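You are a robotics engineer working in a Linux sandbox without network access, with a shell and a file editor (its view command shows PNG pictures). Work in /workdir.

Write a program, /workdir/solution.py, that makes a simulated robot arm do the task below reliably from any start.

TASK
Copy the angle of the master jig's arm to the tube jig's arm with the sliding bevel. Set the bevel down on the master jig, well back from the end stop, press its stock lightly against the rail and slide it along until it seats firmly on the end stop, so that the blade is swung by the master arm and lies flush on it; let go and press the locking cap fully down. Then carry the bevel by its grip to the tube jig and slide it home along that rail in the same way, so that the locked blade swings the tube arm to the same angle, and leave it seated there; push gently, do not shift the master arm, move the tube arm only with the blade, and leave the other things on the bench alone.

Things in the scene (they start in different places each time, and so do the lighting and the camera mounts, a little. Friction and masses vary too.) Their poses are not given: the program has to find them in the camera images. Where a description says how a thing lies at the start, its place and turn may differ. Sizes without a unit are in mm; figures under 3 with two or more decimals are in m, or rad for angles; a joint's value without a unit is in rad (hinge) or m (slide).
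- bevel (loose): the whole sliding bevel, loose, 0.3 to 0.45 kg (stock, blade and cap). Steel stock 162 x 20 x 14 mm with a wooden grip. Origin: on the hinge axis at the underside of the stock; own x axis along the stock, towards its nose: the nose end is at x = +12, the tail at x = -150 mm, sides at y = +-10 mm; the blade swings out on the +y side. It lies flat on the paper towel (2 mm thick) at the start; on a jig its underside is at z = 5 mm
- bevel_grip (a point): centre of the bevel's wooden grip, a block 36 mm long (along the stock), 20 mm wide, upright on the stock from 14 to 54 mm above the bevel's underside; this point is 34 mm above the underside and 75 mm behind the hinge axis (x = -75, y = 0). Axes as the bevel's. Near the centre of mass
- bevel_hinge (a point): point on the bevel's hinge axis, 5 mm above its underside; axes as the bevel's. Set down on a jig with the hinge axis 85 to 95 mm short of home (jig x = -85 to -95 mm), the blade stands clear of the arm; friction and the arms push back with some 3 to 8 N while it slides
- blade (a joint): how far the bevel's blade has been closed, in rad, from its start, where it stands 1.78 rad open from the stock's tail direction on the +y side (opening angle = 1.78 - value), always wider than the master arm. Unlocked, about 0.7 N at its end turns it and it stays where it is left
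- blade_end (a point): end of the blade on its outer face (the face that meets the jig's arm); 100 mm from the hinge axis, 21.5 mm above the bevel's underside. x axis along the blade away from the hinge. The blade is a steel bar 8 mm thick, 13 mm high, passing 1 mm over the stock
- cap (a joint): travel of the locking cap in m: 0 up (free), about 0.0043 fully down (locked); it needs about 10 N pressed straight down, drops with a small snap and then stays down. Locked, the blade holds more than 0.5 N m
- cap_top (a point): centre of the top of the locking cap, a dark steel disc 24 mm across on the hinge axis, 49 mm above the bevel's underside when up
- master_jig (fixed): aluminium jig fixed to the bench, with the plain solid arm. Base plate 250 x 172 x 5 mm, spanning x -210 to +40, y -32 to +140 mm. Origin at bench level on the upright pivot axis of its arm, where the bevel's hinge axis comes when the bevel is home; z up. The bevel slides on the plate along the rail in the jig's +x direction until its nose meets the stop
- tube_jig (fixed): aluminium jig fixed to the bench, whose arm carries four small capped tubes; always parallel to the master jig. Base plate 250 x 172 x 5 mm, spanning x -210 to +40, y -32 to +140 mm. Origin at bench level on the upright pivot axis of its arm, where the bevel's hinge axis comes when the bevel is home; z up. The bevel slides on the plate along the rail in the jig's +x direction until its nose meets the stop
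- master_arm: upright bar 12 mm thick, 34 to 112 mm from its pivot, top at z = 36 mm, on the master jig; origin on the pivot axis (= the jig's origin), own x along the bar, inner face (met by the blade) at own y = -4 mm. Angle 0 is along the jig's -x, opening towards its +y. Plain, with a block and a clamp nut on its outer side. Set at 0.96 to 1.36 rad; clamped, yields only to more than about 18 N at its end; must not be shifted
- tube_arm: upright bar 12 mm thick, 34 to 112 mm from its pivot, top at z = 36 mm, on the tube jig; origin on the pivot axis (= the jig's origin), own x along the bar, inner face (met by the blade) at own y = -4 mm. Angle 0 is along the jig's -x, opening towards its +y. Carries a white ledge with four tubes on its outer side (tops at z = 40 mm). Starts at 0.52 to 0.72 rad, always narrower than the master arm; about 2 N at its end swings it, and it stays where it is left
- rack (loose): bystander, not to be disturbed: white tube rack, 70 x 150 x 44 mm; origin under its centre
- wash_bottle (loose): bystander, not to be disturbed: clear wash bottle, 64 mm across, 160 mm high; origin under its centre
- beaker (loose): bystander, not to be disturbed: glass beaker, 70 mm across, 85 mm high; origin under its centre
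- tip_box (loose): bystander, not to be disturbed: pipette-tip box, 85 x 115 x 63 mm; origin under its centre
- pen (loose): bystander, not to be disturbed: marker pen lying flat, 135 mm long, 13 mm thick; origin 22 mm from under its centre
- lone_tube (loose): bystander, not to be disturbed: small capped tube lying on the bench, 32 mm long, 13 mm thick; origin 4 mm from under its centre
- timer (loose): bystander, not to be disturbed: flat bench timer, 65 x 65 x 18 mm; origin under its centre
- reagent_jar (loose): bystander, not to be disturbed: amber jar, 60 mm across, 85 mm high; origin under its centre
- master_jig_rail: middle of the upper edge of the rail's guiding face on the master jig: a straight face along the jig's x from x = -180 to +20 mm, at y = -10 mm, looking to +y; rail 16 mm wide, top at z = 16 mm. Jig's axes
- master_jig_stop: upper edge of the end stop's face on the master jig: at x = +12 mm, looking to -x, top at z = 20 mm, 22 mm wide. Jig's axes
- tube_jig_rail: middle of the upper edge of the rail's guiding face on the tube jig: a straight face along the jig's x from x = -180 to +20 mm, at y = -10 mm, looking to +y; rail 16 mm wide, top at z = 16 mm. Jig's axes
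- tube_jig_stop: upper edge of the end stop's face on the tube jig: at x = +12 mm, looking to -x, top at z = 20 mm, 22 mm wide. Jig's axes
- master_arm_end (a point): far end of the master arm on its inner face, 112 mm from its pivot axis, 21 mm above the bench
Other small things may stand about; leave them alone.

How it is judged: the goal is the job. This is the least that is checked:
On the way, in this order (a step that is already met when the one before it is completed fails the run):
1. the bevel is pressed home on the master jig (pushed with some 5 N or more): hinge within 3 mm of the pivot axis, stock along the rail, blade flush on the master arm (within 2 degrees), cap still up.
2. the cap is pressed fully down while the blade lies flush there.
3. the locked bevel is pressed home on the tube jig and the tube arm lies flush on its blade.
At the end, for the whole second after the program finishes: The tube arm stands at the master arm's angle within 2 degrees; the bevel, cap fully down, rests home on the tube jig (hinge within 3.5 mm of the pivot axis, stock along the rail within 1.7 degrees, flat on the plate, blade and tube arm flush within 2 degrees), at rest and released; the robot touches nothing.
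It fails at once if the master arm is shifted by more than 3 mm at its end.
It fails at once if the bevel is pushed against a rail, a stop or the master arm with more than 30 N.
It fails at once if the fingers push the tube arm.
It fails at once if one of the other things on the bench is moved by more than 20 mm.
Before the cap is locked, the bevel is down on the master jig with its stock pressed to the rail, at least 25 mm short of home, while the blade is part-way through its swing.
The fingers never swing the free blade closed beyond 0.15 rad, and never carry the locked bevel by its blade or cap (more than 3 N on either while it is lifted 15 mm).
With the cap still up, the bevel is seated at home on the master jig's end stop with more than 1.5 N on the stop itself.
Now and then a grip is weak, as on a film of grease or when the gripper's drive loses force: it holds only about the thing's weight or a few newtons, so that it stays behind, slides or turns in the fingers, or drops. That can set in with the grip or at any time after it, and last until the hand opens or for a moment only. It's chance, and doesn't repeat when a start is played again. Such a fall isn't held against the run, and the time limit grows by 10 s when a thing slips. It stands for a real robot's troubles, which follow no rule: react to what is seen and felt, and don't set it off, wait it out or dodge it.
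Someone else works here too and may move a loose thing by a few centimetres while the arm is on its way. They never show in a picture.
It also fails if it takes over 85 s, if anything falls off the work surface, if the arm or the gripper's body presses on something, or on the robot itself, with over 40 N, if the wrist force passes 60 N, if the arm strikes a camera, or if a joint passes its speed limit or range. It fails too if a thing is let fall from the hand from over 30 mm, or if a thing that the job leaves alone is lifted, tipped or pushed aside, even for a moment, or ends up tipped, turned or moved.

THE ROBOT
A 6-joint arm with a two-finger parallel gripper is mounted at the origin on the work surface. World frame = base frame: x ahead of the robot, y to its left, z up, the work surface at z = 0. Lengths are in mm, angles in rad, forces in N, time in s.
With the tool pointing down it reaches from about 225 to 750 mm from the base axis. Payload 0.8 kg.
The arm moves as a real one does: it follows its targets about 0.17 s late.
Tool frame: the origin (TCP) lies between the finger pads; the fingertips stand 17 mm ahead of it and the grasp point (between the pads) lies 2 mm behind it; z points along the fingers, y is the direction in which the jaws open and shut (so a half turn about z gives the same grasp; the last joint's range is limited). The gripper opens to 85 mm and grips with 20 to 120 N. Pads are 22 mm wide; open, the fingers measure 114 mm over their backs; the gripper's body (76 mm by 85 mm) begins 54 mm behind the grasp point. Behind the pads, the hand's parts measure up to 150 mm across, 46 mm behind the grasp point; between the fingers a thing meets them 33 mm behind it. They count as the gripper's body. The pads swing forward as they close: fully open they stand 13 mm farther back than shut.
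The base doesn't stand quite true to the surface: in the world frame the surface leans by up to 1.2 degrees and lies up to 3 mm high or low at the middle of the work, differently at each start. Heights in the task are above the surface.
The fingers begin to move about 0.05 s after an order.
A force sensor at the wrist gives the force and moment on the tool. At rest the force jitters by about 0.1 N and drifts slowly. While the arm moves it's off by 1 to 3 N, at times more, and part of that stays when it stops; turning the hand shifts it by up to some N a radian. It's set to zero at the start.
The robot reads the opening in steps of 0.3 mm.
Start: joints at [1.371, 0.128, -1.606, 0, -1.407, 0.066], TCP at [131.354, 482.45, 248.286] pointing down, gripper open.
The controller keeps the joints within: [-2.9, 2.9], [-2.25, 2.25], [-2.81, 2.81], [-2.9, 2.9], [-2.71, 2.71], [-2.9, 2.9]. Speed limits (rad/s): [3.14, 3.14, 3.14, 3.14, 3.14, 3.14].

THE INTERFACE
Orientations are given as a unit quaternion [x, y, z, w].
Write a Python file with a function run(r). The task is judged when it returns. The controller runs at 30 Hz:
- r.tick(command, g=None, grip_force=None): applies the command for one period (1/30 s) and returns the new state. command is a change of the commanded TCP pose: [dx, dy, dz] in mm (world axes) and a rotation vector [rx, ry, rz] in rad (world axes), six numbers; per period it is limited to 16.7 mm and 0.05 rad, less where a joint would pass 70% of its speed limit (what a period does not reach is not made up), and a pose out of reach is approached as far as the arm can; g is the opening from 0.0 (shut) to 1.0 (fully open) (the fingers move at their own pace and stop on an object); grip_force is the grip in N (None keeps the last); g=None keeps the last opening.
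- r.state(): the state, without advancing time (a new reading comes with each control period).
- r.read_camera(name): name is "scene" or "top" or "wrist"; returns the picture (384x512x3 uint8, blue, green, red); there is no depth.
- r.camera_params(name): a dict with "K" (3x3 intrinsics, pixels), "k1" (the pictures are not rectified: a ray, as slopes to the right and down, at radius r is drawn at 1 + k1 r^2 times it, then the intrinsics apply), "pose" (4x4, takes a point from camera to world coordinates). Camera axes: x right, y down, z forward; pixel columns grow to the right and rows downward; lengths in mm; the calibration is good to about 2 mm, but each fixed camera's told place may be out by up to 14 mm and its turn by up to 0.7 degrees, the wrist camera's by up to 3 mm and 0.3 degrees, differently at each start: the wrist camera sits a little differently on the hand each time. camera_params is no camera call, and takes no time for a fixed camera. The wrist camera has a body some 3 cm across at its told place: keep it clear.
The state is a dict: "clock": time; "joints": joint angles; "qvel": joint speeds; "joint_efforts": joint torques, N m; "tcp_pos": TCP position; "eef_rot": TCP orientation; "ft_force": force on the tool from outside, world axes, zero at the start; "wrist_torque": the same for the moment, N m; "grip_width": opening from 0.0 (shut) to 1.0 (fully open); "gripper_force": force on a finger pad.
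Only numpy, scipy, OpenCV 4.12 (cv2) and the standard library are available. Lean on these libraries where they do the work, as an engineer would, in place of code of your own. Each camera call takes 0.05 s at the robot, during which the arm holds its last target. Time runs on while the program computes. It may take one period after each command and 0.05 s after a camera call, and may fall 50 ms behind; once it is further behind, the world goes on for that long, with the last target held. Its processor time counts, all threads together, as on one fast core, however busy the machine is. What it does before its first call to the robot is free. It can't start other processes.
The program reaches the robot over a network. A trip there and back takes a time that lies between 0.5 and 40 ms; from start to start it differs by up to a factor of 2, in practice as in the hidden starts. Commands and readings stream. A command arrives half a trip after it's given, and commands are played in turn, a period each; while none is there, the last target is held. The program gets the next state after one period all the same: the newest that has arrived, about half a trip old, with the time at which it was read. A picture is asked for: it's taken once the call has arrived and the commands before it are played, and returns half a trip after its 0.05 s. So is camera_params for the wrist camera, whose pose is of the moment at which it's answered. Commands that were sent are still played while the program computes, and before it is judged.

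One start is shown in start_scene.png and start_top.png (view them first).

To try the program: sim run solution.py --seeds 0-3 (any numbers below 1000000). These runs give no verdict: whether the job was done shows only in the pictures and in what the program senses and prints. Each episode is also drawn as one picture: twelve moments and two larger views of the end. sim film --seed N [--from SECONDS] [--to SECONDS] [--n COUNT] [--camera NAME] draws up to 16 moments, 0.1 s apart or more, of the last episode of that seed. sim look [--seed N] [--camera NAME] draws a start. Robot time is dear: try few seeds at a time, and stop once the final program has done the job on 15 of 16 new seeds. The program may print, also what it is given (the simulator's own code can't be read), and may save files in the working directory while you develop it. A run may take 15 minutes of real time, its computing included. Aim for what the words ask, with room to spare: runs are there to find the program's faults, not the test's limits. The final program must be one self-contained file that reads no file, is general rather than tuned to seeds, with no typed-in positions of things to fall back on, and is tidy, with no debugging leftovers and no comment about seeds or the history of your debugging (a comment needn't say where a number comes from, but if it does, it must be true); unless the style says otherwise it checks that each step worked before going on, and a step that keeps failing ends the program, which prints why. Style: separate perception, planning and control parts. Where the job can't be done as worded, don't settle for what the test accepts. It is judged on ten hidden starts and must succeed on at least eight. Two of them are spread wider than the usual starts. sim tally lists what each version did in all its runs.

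View /workdir/start_scene.png

View /workdir/start_top.png

```bash
cd /workdir; ls -la; sim --help; sim run --help; sim look --help; sim film --help; nproc; python3 -V
```

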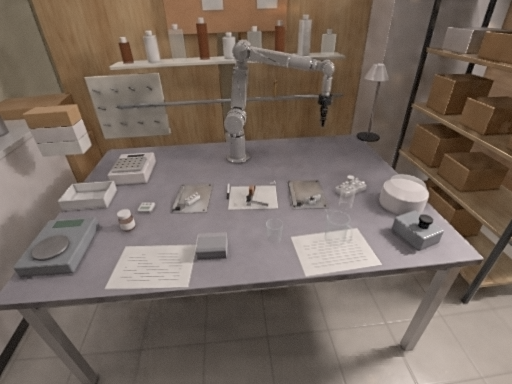

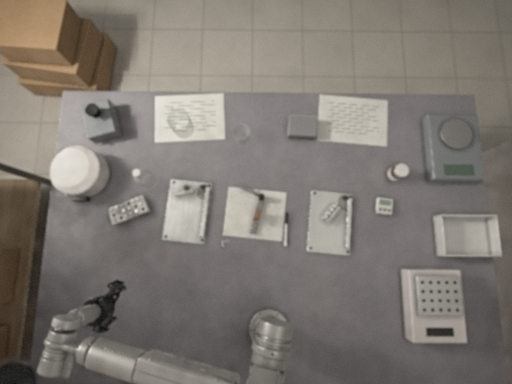

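```text
total 496
drwxr-xr-x  3 agent agent   4096 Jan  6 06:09 .
drwxr-xr-x 23 root  root    4096 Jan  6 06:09 ..
drwxr-xr-x  2 agent agent   4096 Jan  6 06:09 pics
-rw-r--r--  1 agent agent 258640 Jan  1  1970 start_scene.png
-rw-r--r--  1 agent agent 230055 Jan  1  1970 start_top.png
usage: sim [-h] {run,look,film,tally} ...

positional arguments:
  {run,look,film,tally}

options:
  -h, --help            show this help message and exit
usage: sim run [-h] [--seeds SEEDS] [--film] program

positional arguments:
  program

options:
  -h, --help     show this help message and exit
  --seeds SEEDS
  --film
usage: sim look [-h] [--seed SEED] [--camera CAMERA]

options:
  -h, --help       show this help message and exit
  --seed SEED
  --camera CAMERA
usage: sim film [-h] [--seed SEED] [--from START] [--to STOP] [--n N]
                [--camera CAMERA]

options:
  -h, --help       show this help message and exit
  --seed SEED
  --from START
  --to STOP
  --n N
  --camera CAMERA
4
Python 3.13.15
```

```bash
cd /workdir; ls pics; sim tally; sim look --seed 0 --camera wrist; for s in 1 2 3 4 5; do sim look --seed $s --camera top; done; ls pics; python3 -c "import scipy,numpy,cv2;print(scipy.__version__,numpy.__version__,cv2.__version__)"; pip list 2>/dev/null
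```

```text
no runs yet
picture: /workdir/pics/look_1.png
picture: /workdir/pics/look_2.png
picture: /workdir/pics/look_3.png
picture: /workdir/pics/look_4.png
picture: /workdir/pics/look_5.png
picture: /workdir/pics/look_6.png
look_1.png
look_2.png
look_3.png
look_4.png
look_5.png
look_6.png
1.16.1 2.3.5 4.12.0
```

```bash
cd /workdir; python3 -c "
import cv2,numpy as np
im=[cv2.imread(f'pics/look_{i}.png') for i in range(1,7)]
print([i.shape for i in im])
cv2.imwrite('m.png',np.vstack([np.hstack(im[:3]),np.hstack(im[3:])]))
t=cv2.imread('start_top.png')
cv2.imwrite('z.png',cv2.resize(t[150:280,140:380],None,fx=6,fy=6,interpolation=cv2.INTER_CUBIC))
"
```

View /workdir/m.png

View /workdir/z.png

```text
[(384, 512, 3), (384, 512, 3), (384, 512, 3), (384, 512, 3), (384, 512, 3), (384, 512, 3)]
```

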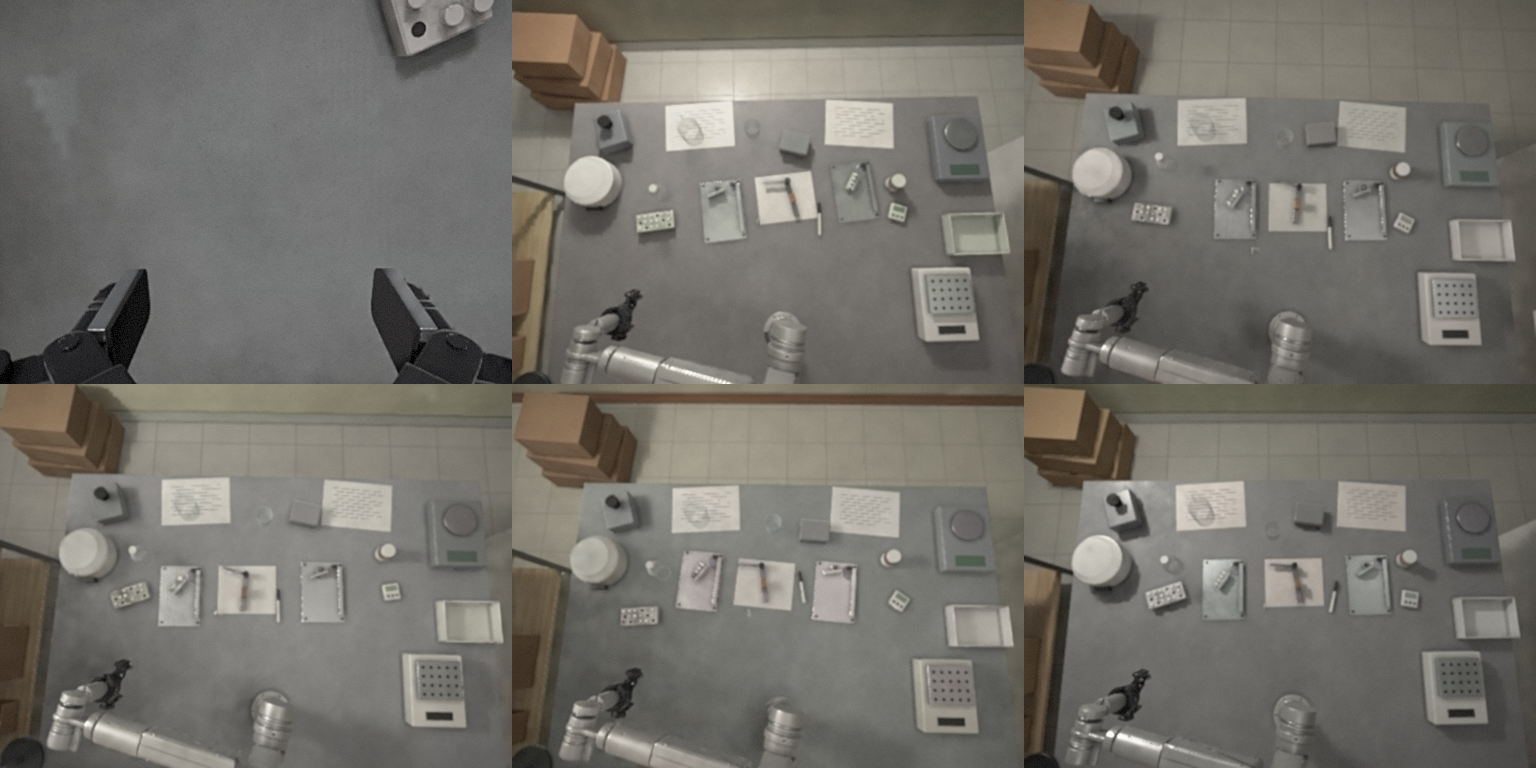

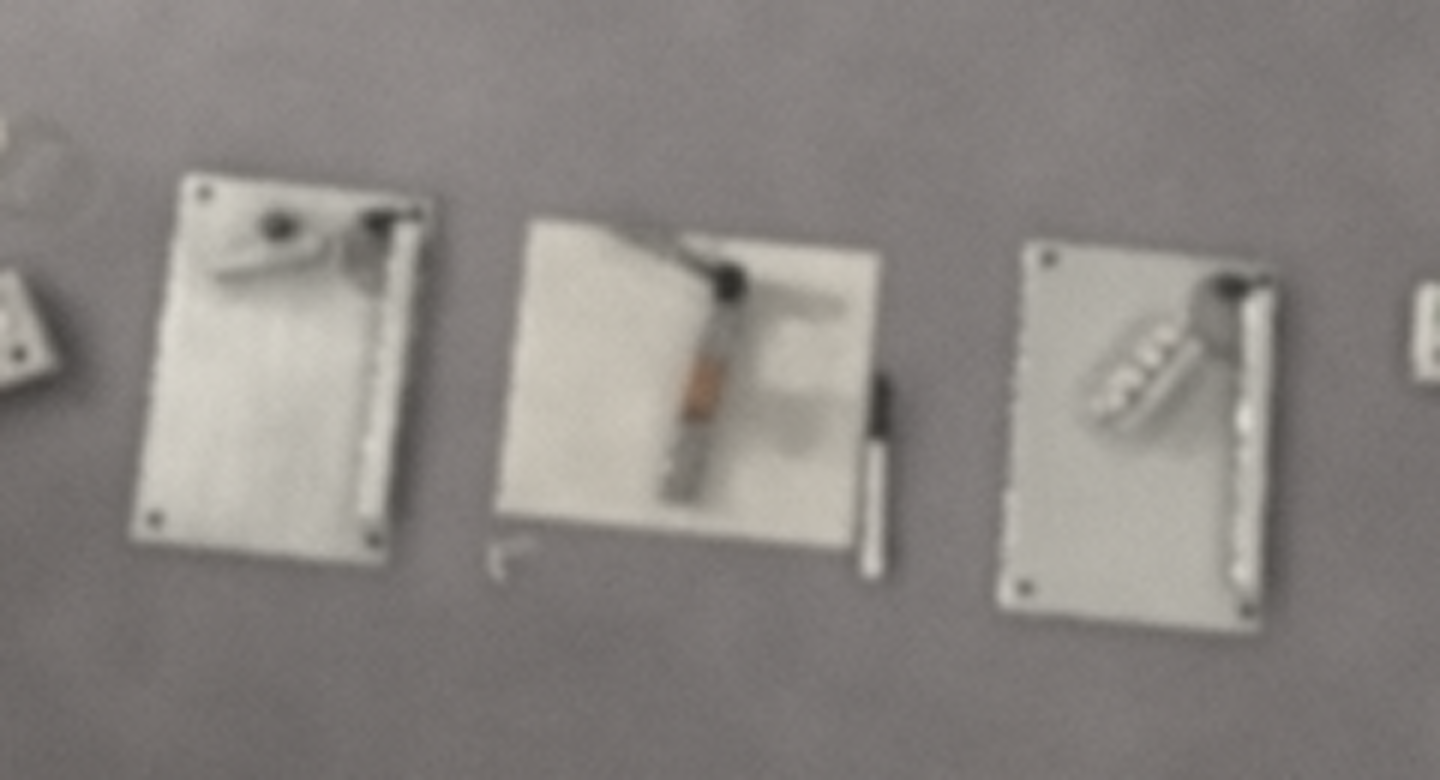

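```bash
cd /workdir; mkdir -p d; cat > p0.py <<'E'
import numpy as np
np.set_printoptions(precision=3,suppress=True,linewidth=150)
def run(r):
    print(r.state())
    for n in ('top','scene','wrist'):
        print(n,r.camera_params(n))
    print([a for a in dir(r) if not a.startswith('_')])
E
sim run p0.py --seeds 0
```

```text
seed 0: ran (1.32 s)
  peaks (forces smoothed over 0.04 s; joint_speed as a share of its limit): {'wrist_N': 0.02, 'joint_speed': 0.0}
  printed:
    {'clock': 0.0, 'joints': array([ 1.371,  0.128, -1.607,  0.   , -1.407,  0.066]), 'qvel': array([ 0.001, -0.   , -0.001, -0.001, -0.002,  0.   ]), 'joint_efforts': array([  0.035, -17.807,  12.677,  -0.584,  -0.042,   0.026]), 'tcp_pos': array([131.253, 482.142, 247.859]), 'eef_rot': array([ 0.795,  0.607, -0.   ,  0.   ]), 'ft_force': array([0., 0., 0.]), 'wrist_torque': array([-0.   , -0.001,  0.001]), 'gripper_force': 0.0, 'grip_width': 0.9984074941451989}
    top {'K': array([[328.042,   0.   , 257.238],
           [  0.   , 328.042, 188.745],
           [  0.   ,   0.   ,   1.   ]]), 'k1': -0.005681428055233841, 'pose': array([[  -0.013,   -0.983,    0.185,  316.842],
           [  -1.   ,    0.015,    0.008,   22.603],
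           [  -0.01 ,   -0.185,   -0.983, 1335.899],
           [   0.   ,    0.   ,    0.   ,    1.   ]])}
    scene {'K': array([[281.099,   0.   , 255.49 ],
           [  0.   , 281.099, 194.205],
           [  0.   ,   0.   ,   1.   ]]), 'k1': -0.03584773458167186, 'pose': array([[   0.06 ,    0.575,   -0.816, 1613.253],
           [   0.998,   -0.017,    0.062,  -29.625],
           [   0.022,   -0.818,   -0.575,  826.782],
           [   0.   ,    0.   ,    0.   ,    1.   ]])}
    wrist {'K': array([[383.297,   0.   , 256.66 ],
           [  0.   , 383.297, 190.337],
           [  0.   ,   0.   ,   1.   ]]), 'k1': 0.03048362978109182, 'pose': array([[  0.965,  -0.249,  -0.082, 151.425],
           [ -0.263,  -0.916,  -0.302, 560.386],
           [ -0.   ,   0.313,  -0.95 , 373.378],
           [  0.   ,   0.   ,   0.   ,   1.   ]])}
    ['Unreachable', 'camera_params', 'read_camera', 'state', 'tick']
1 run
```

```bash
cd /workdir; cat > p1.py <<'E'
import numpy as np, pickle, time
from scipy.spatial.transform import Rotation as Ro
def down(yaw): return Ro.from_euler('z',yaw)*Ro.from_euler('x',np.pi)
def run(r):
    s=r.state(); P=np.array(s['tcp_pos']); R=Ro.from_quat(s['eef_rot'])
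    out={'top':(r.read_camera('top'),r.camera_params('top')),'views':[], 'log':[]}
    def move(p,Rt,v=400):
        nonlocal P,R
        p=np.array(p,float); d=p-P; w=(Rt*R.inv()).as_rotvec()
        n=int(max(np.linalg.norm(d)/v*1.57,np.linalg.norm(w)/1.2*1.57,.4)*30)
        u=np.diff((1-np.cos(np.linspace(0,np.pi,n+1)))/2)
        for k in u:
            s=r.tick(np.r_[d*k,w*k]); P=P+d*k; out['log'].append((s,P.copy()))
        P=p;R=Rt
        for i in range(14):
            s=r.tick(np.zeros(6)); out['log'].append((s,P.copy()))
        out['views'].append((r.read_camera('wrist'),r.camera_params('wrist'),r.state()))
        print(s['clock'],s['tcp_pos']-P,s['ft_force'],s['wrist_torque'])
    for p in [(470,280,250),(470,0,250),(470,-280,250),(500,-280,150),(500,0,130),(500,280,150)]:
        move(p,down(0))
    pickle.dump(out,open('d/s%d.pkl'%(time.time()*10%1e7),'wb'))
E
sim run p1.py --seeds 0-2; ls d
```

```text
seed 0: ran (11.11 s)
  peaks (forces smoothed over 0.04 s; joint_speed as a share of its limit): {'wrist_N': 1.78, 'joint_speed': 0.26}
  printed:
    2.225 [-0.39129685  0.78096546  0.56499262] [ 4.34914587 -4.82570778 -0.25647588] [-0.17191433 -0.14969323 -0.06093819]
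    3.8417 [0.09568254 0.7527808  0.55009192] [ 4.55316196 -5.06899615 -0.26736466] [-0.18349805 -0.14239935 -0.04152576]
    5.4667 [0.2760822  1.12625746 0.63788397] [ 4.5608706  -4.93462719 -0.02601888] [-0.17173194 -0.15325904 -0.06621483]
    6.4167 [ 0.41878915 -0.08288124  1.97050038] [ 4.46700178 -4.94387468 -0.07171227] [-0.16869658 -0.15139673 -0.04706399]
    8.0667 [ 0.02640573 -0.30350363  0.57727243] [ 4.66232372 -5.13768291  0.06427267] [-0.1721313  -0.163737   -0.06126349]
    9.7167 [ 0.27224998 -0.51657826  0.51357008] [ 4.46628509 -5.41086941 -0.12895208] [-0.18676374 -0.16192184 -0.06276631]
seed 1: ran (11.16 s, 0.07 s of it while the program computed)
  peaks (forces smoothed over 0.04 s; joint_speed as a share of its limit): {'wrist_N': 1.82, 'joint_speed': 0.26}
  printed:
    2.225 [-0.37927784  0.78157758  0.74929422] [-4.41465708  0.29731508  0.00742406] [ 0.00814361  0.03332116 -0.01468026]
    3.8417 [0.10278713 0.73517848 0.7423493 ] [-4.57964584  0.31290454 -0.16710507] [ 0.00044104  0.00271095 -0.01307088]
    5.45 [0.2965111  1.13716538 0.83612384] [-4.64945721  0.18822094  0.05715231] [ 0.00616113  0.02396573 -0.02043054]
    6.4 [ 0.42916663 -0.0942819   2.17913959] [-4.87322236  0.28469581  0.19990984] [-0.00089146  0.02664438 -0.02742653]
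    8.05 [ 0.03947058 -0.30649194  0.78152289] [-4.56225781  0.07770691  0.07173281] [ 0.00336427  0.03070284 -0.02227173]
    9.7 [ 0.30213659 -0.53685252  0.71643708] [-4.49009877  0.09625456  0.23367627] [-0.01052319  0.01618832 -0.02091084]
seed 2: ran (11.09 s)
  peaks (forces smoothed over 0.04 s; joint_speed as a share of its limit): {'wrist_N': 1.79, 'joint_speed': 0.26}
  printed:
    2.225 [-0.38635029  0.78224215  0.56836488] [-1.65578382 -0.75637128 -0.0058901 ] [-0.00232928 -0.00793961 -0.01763316]
    3.8417 [0.10047446 0.74944929 0.55877006] [-1.57058041 -0.66331231  0.1906937 ] [-7.46272790e-05 -2.38766319e-02 -3.02163209e-02]
    5.4583 [0.27777342 1.12995741 0.63262541] [-1.63552685 -0.68310083  0.01367694] [-0.00576305 -0.02227656 -0.03108502]
    6.4083 [ 0.422056   -0.08984826  1.98115354] [-1.49966341 -1.12625022 -0.12579336] [ 0.00720703 -0.02575728 -0.02856408]
    8.05 [ 0.03318084 -0.30569518  0.58391681] [-1.49696448 -0.96857334  0.01626419] [-0.00069077 -0.01984574 -0.03178968]
    9.7 [ 0.28000011 -0.52227346  0.5153598 ] [-1.46368679 -1.02541042  0.19019462] [-0.00062381 -0.02255069 -0.01551063]
seed 0 drawn, picture: /workdir/pics/film_4_0.png
seed 1 drawn, picture: /workdir/pics/film_4_1.png
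seed 2 drawn, picture: /workdir/pics/film_4_2.png
3 run
s2159965.pkl
s2159971.pkl
s2159977.pkl
```

```bash
cd /workdir; python3 -c "
import cv2,numpy as np,pickle,glob
for k,f in enumerate(sorted(glob.glob('d/s*.pkl'))):
    o=pickle.load(open(f,'rb'));im=[v[0] for v in o['views']]
    cv2.imwrite(f'm{k}.png',np.vstack([np.hstack(im[:3]),np.hstack(im[3:])]))
"
```

View /workdir/m0.png

View /workdir/m1.png

View /workdir/m2.png

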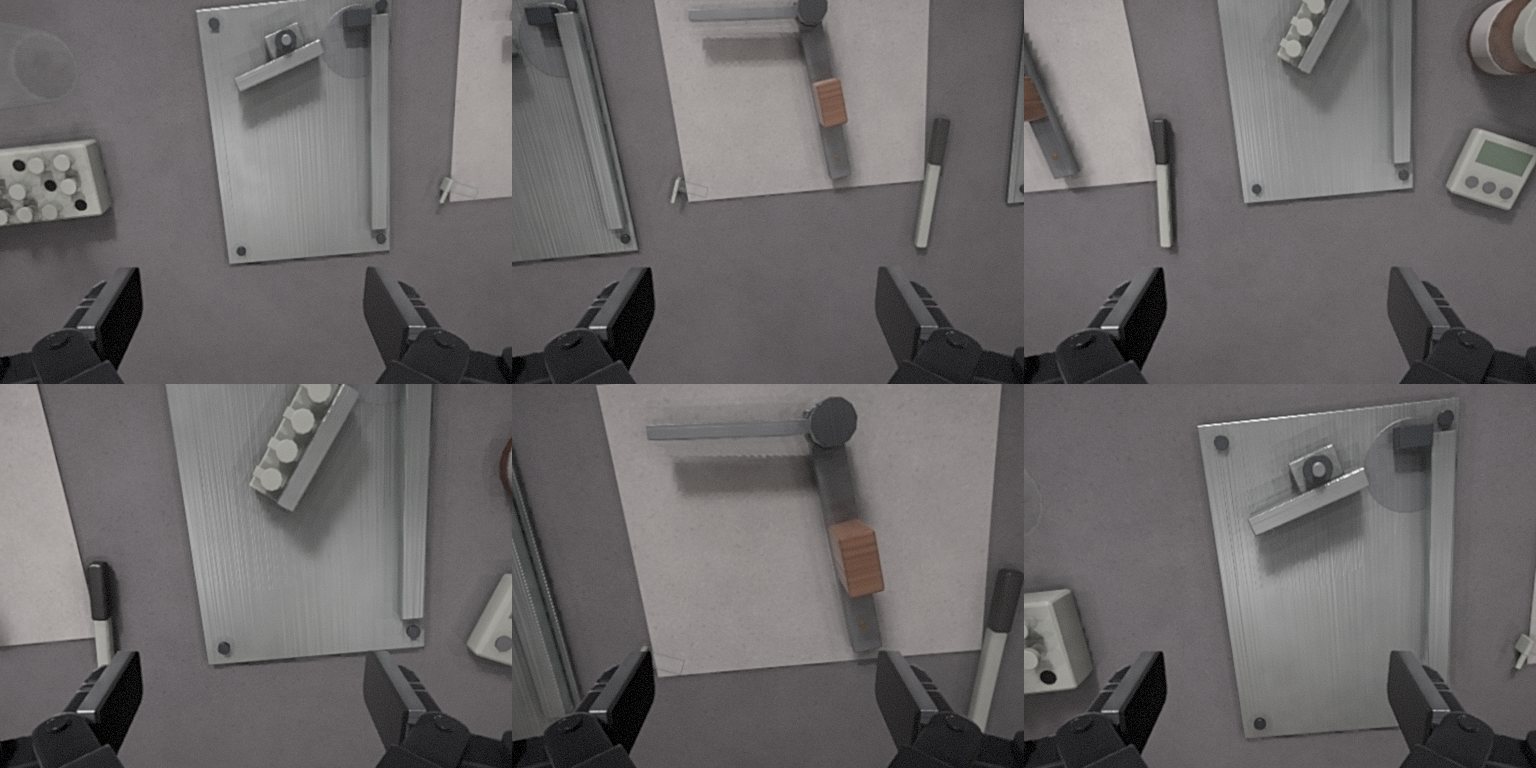

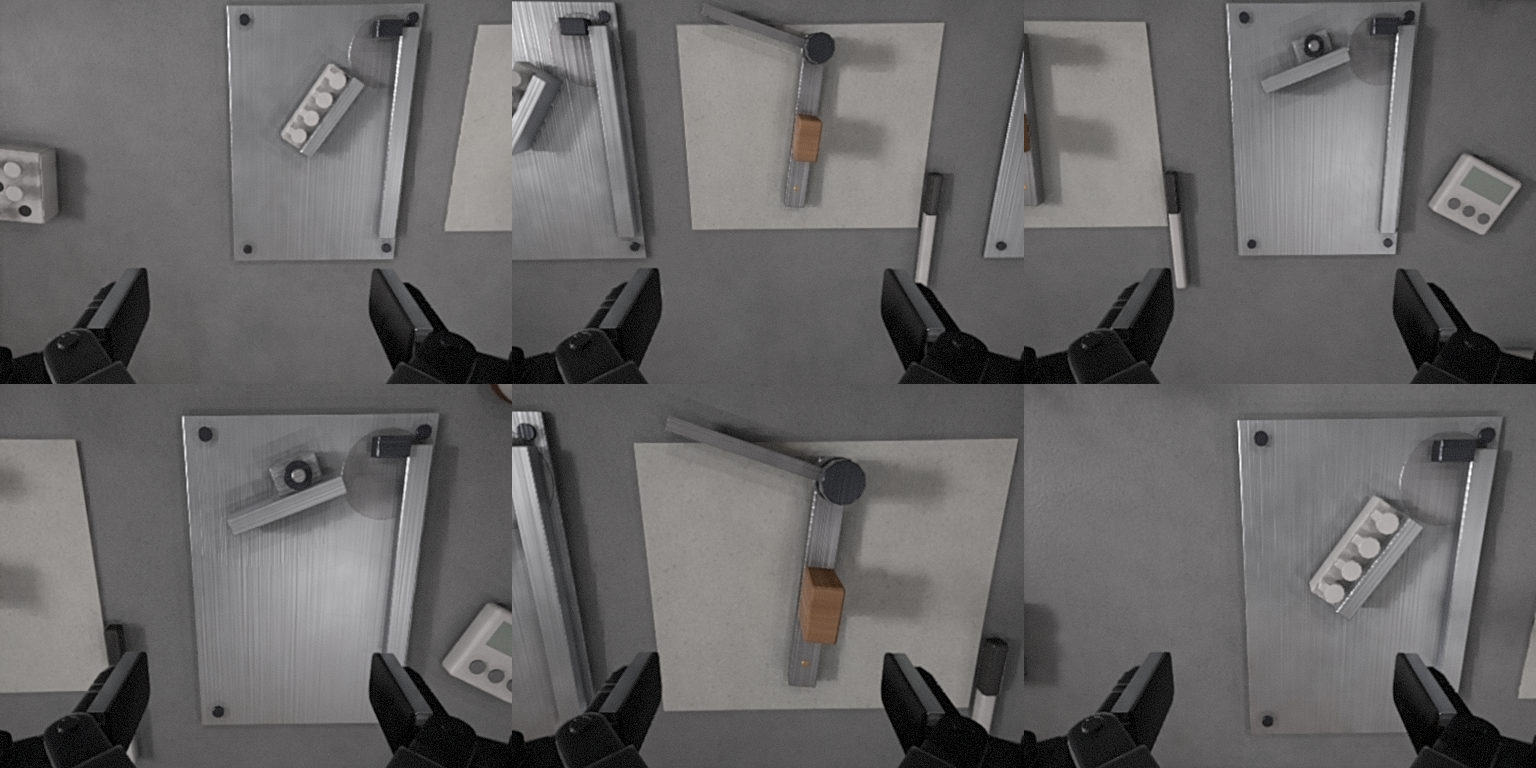

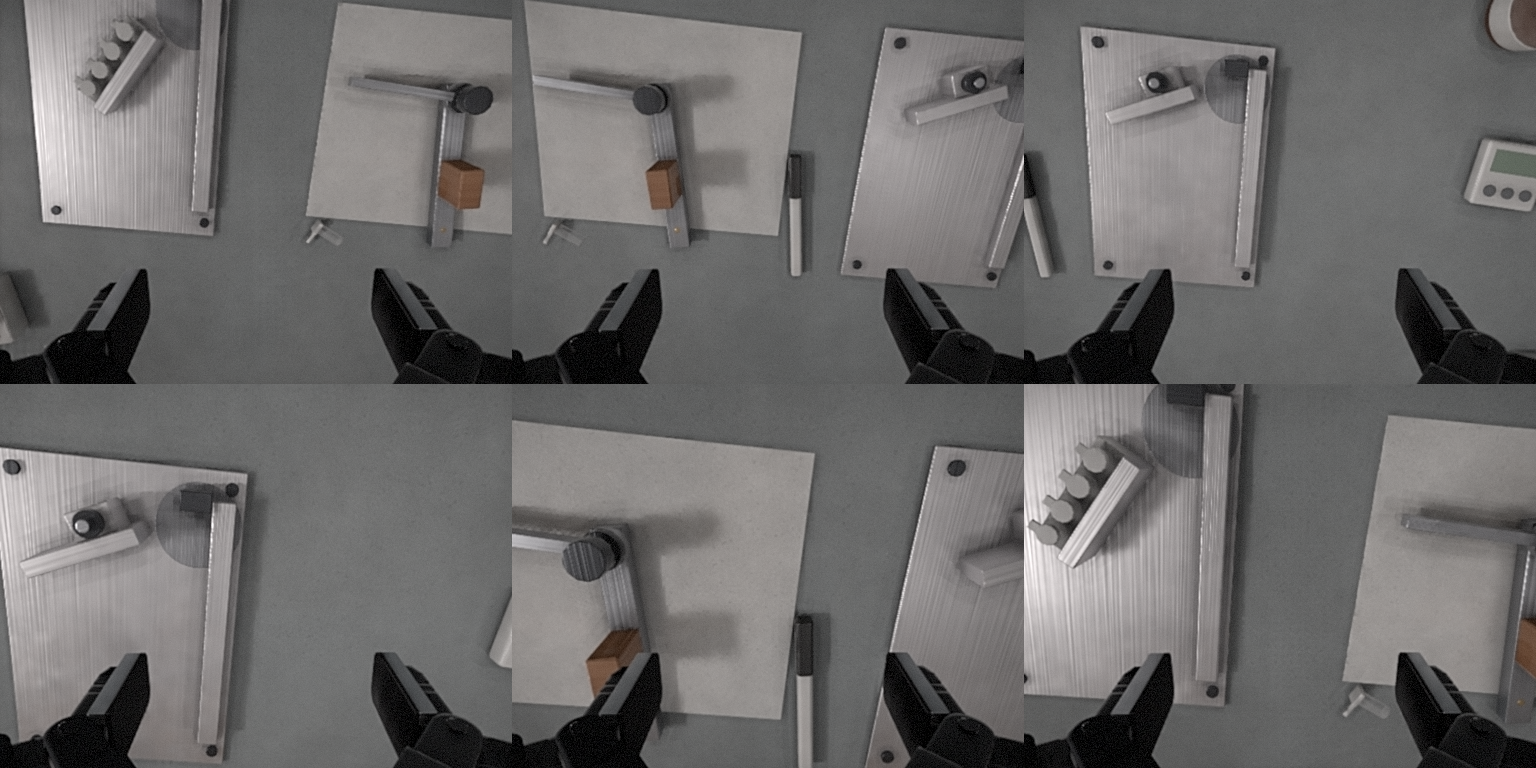

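```bash
cd /workdir; cat > p2.py <<'E'
import pickle,time
def run(r):
    pickle.dump((r.read_camera('top'),r.camera_params('top')),open('d/t%d.pkl'%(time.time()*1000%1e9),'wb'))
E
sim run p2.py --seeds 10-33 | tail -2
cat > v.py <<'E'
import cv2,numpy as np,pickle,glob
def proj(c,X):
    T=np.array(c['pose']);q=(X-T[:3,3])@T[:3,:3];u=q[...,:2]/q[...,2:];u=u*(1+c['k1']*(u**2).sum(-1,keepdims=True))
    K=c['K'];return u*[K[0,0],K[1,1]]+K[:2,2]
def ortho(im,c,x1,x0,y1,y0,res,z):
    X,Y=np.meshgrid(np.arange(x1,x0,-res),np.arange(y1,y0,-res),indexing='ij')
    p=proj(c,np.stack([X,Y,X*0+z],-1)).astype(np.float32)
    return cv2.remap(im,p[...,0],p[...,1],cv2.INTER_CUBIC)
E
python3 -c "
from v import *
L=[ortho(*pickle.load(open(f,'rb')),750,280,560,-560,2.2,5) for f in sorted(glob.glob('d/t*.pkl'))]
print(len(L))
cv2.imwrite('m.png',np.vstack([np.hstack(L[i:i+3]) for i in range(0,24,3)]))
"
```

View /workdir/m.png

```text
  peaks (forces smoothed over 0.04 s; joint_speed as a share of its limit): {'wrist_N': 0.02, 'joint_speed': 0.0}
24 run
24
```

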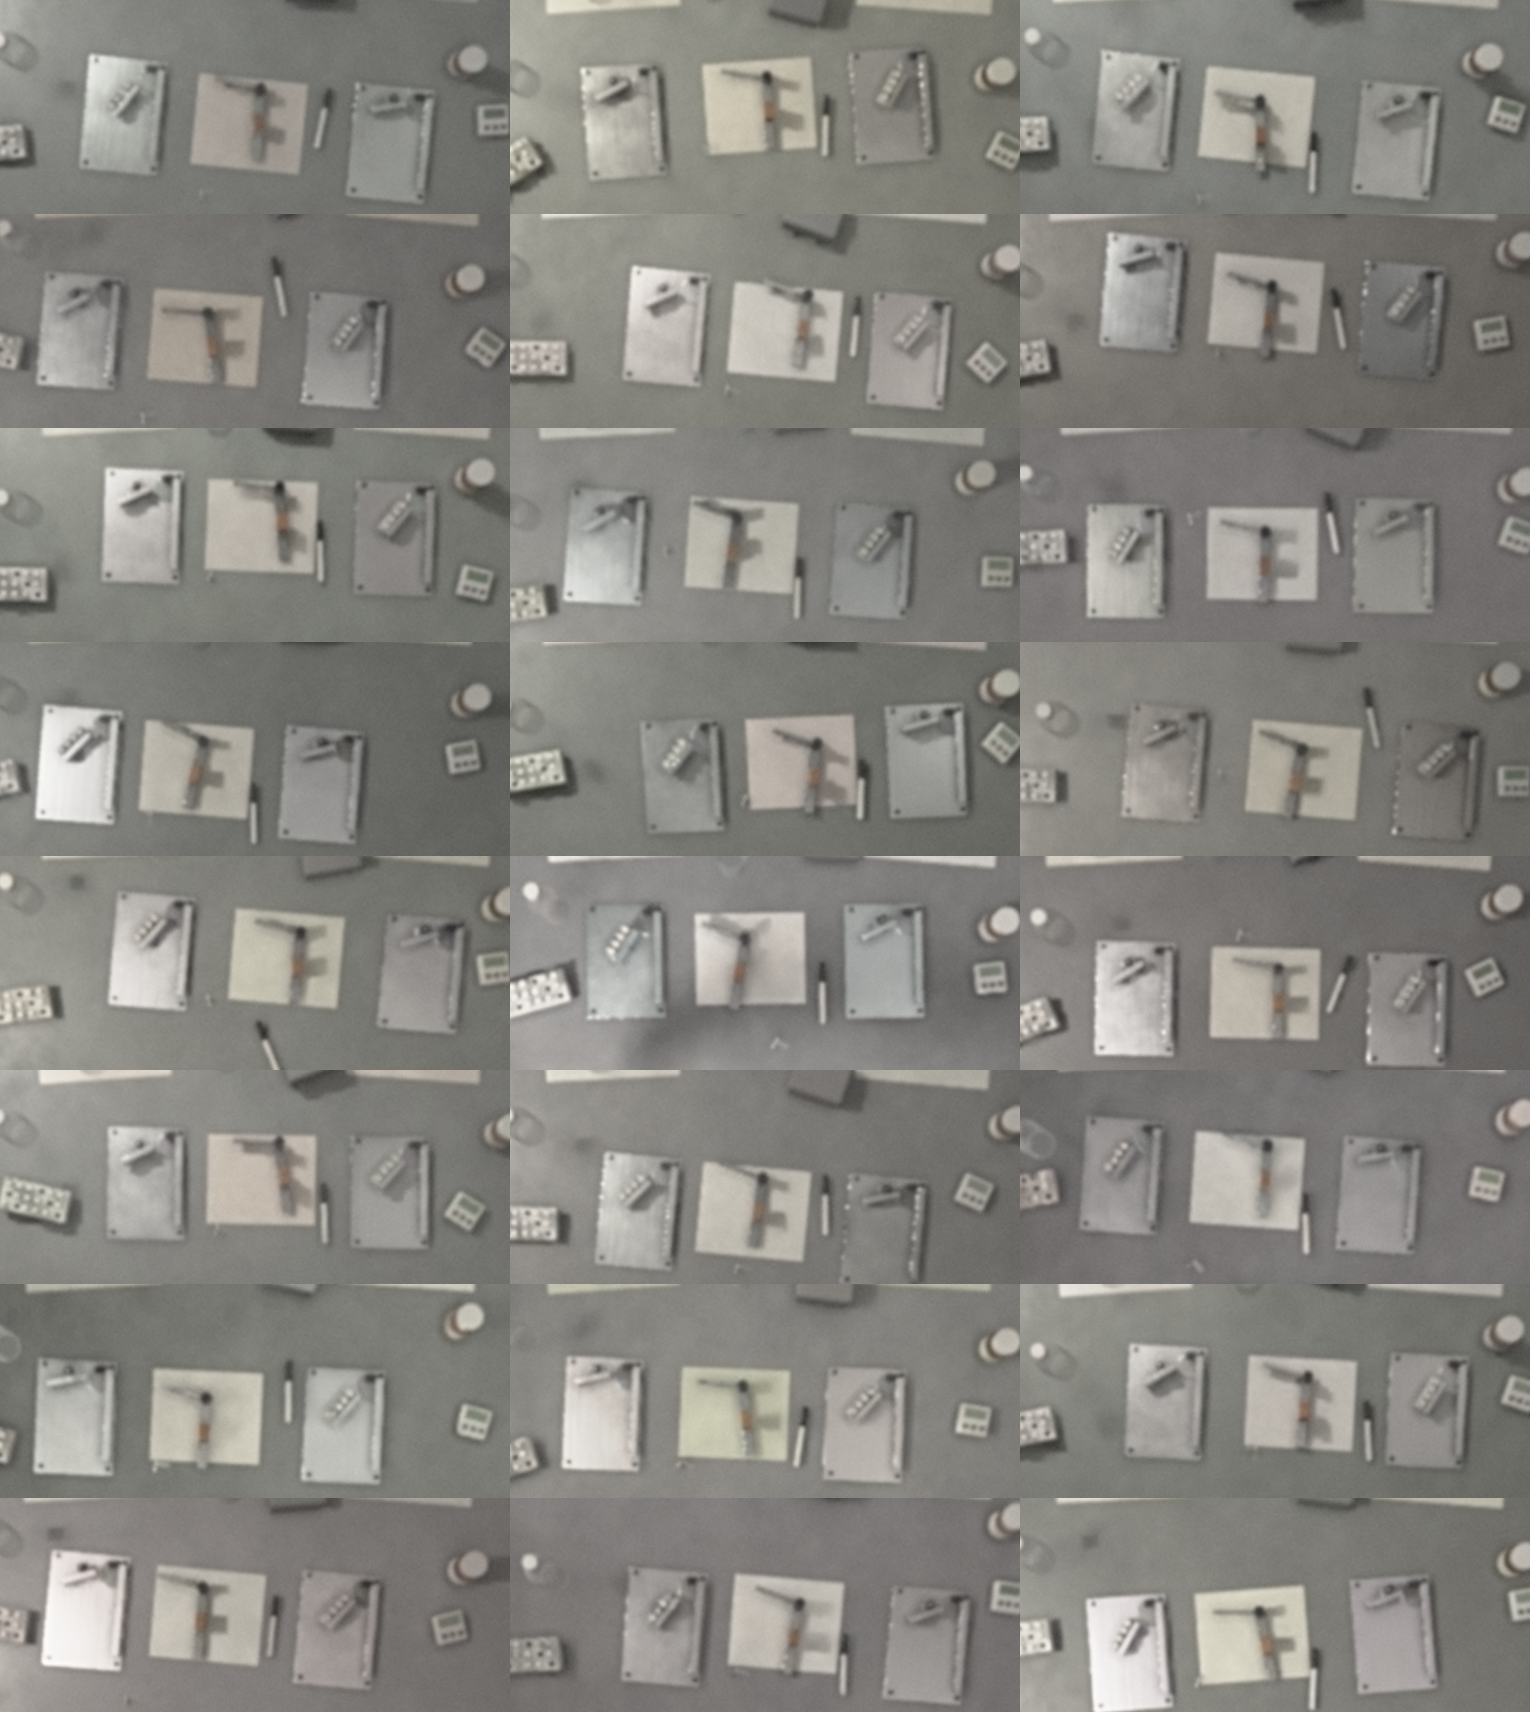

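```bash
cd /workdir; python3 -c "
from v import *
F=sorted(glob.glob('d/s*.pkl'))
o=pickle.load(open(F[2],'rb'));im,c,s=o['views'][2]
a=ortho(im,c,610,330,-80,-310,.3,5)
o=pickle.load(open(F[1],'rb'));im,c,s=o['views'][2]
b=ortho(im,c,630,350,-210,-440,.3,5)
cv2.imwrite('m.png',np.hstack([a,b]))
L=[]
for f in F:
  o=pickle.load(open(f,'rb'));im,c,s=o['views'][4]
  L.append(cv2.resize(im[:320,:420],None,fx=2,fy=2,interpolation=cv2.INTER_CUBIC))
cv2.imwrite('z.png',np.hstack(L[:2]))
"
```

View /workdir/m.png

View /workdir/z.png

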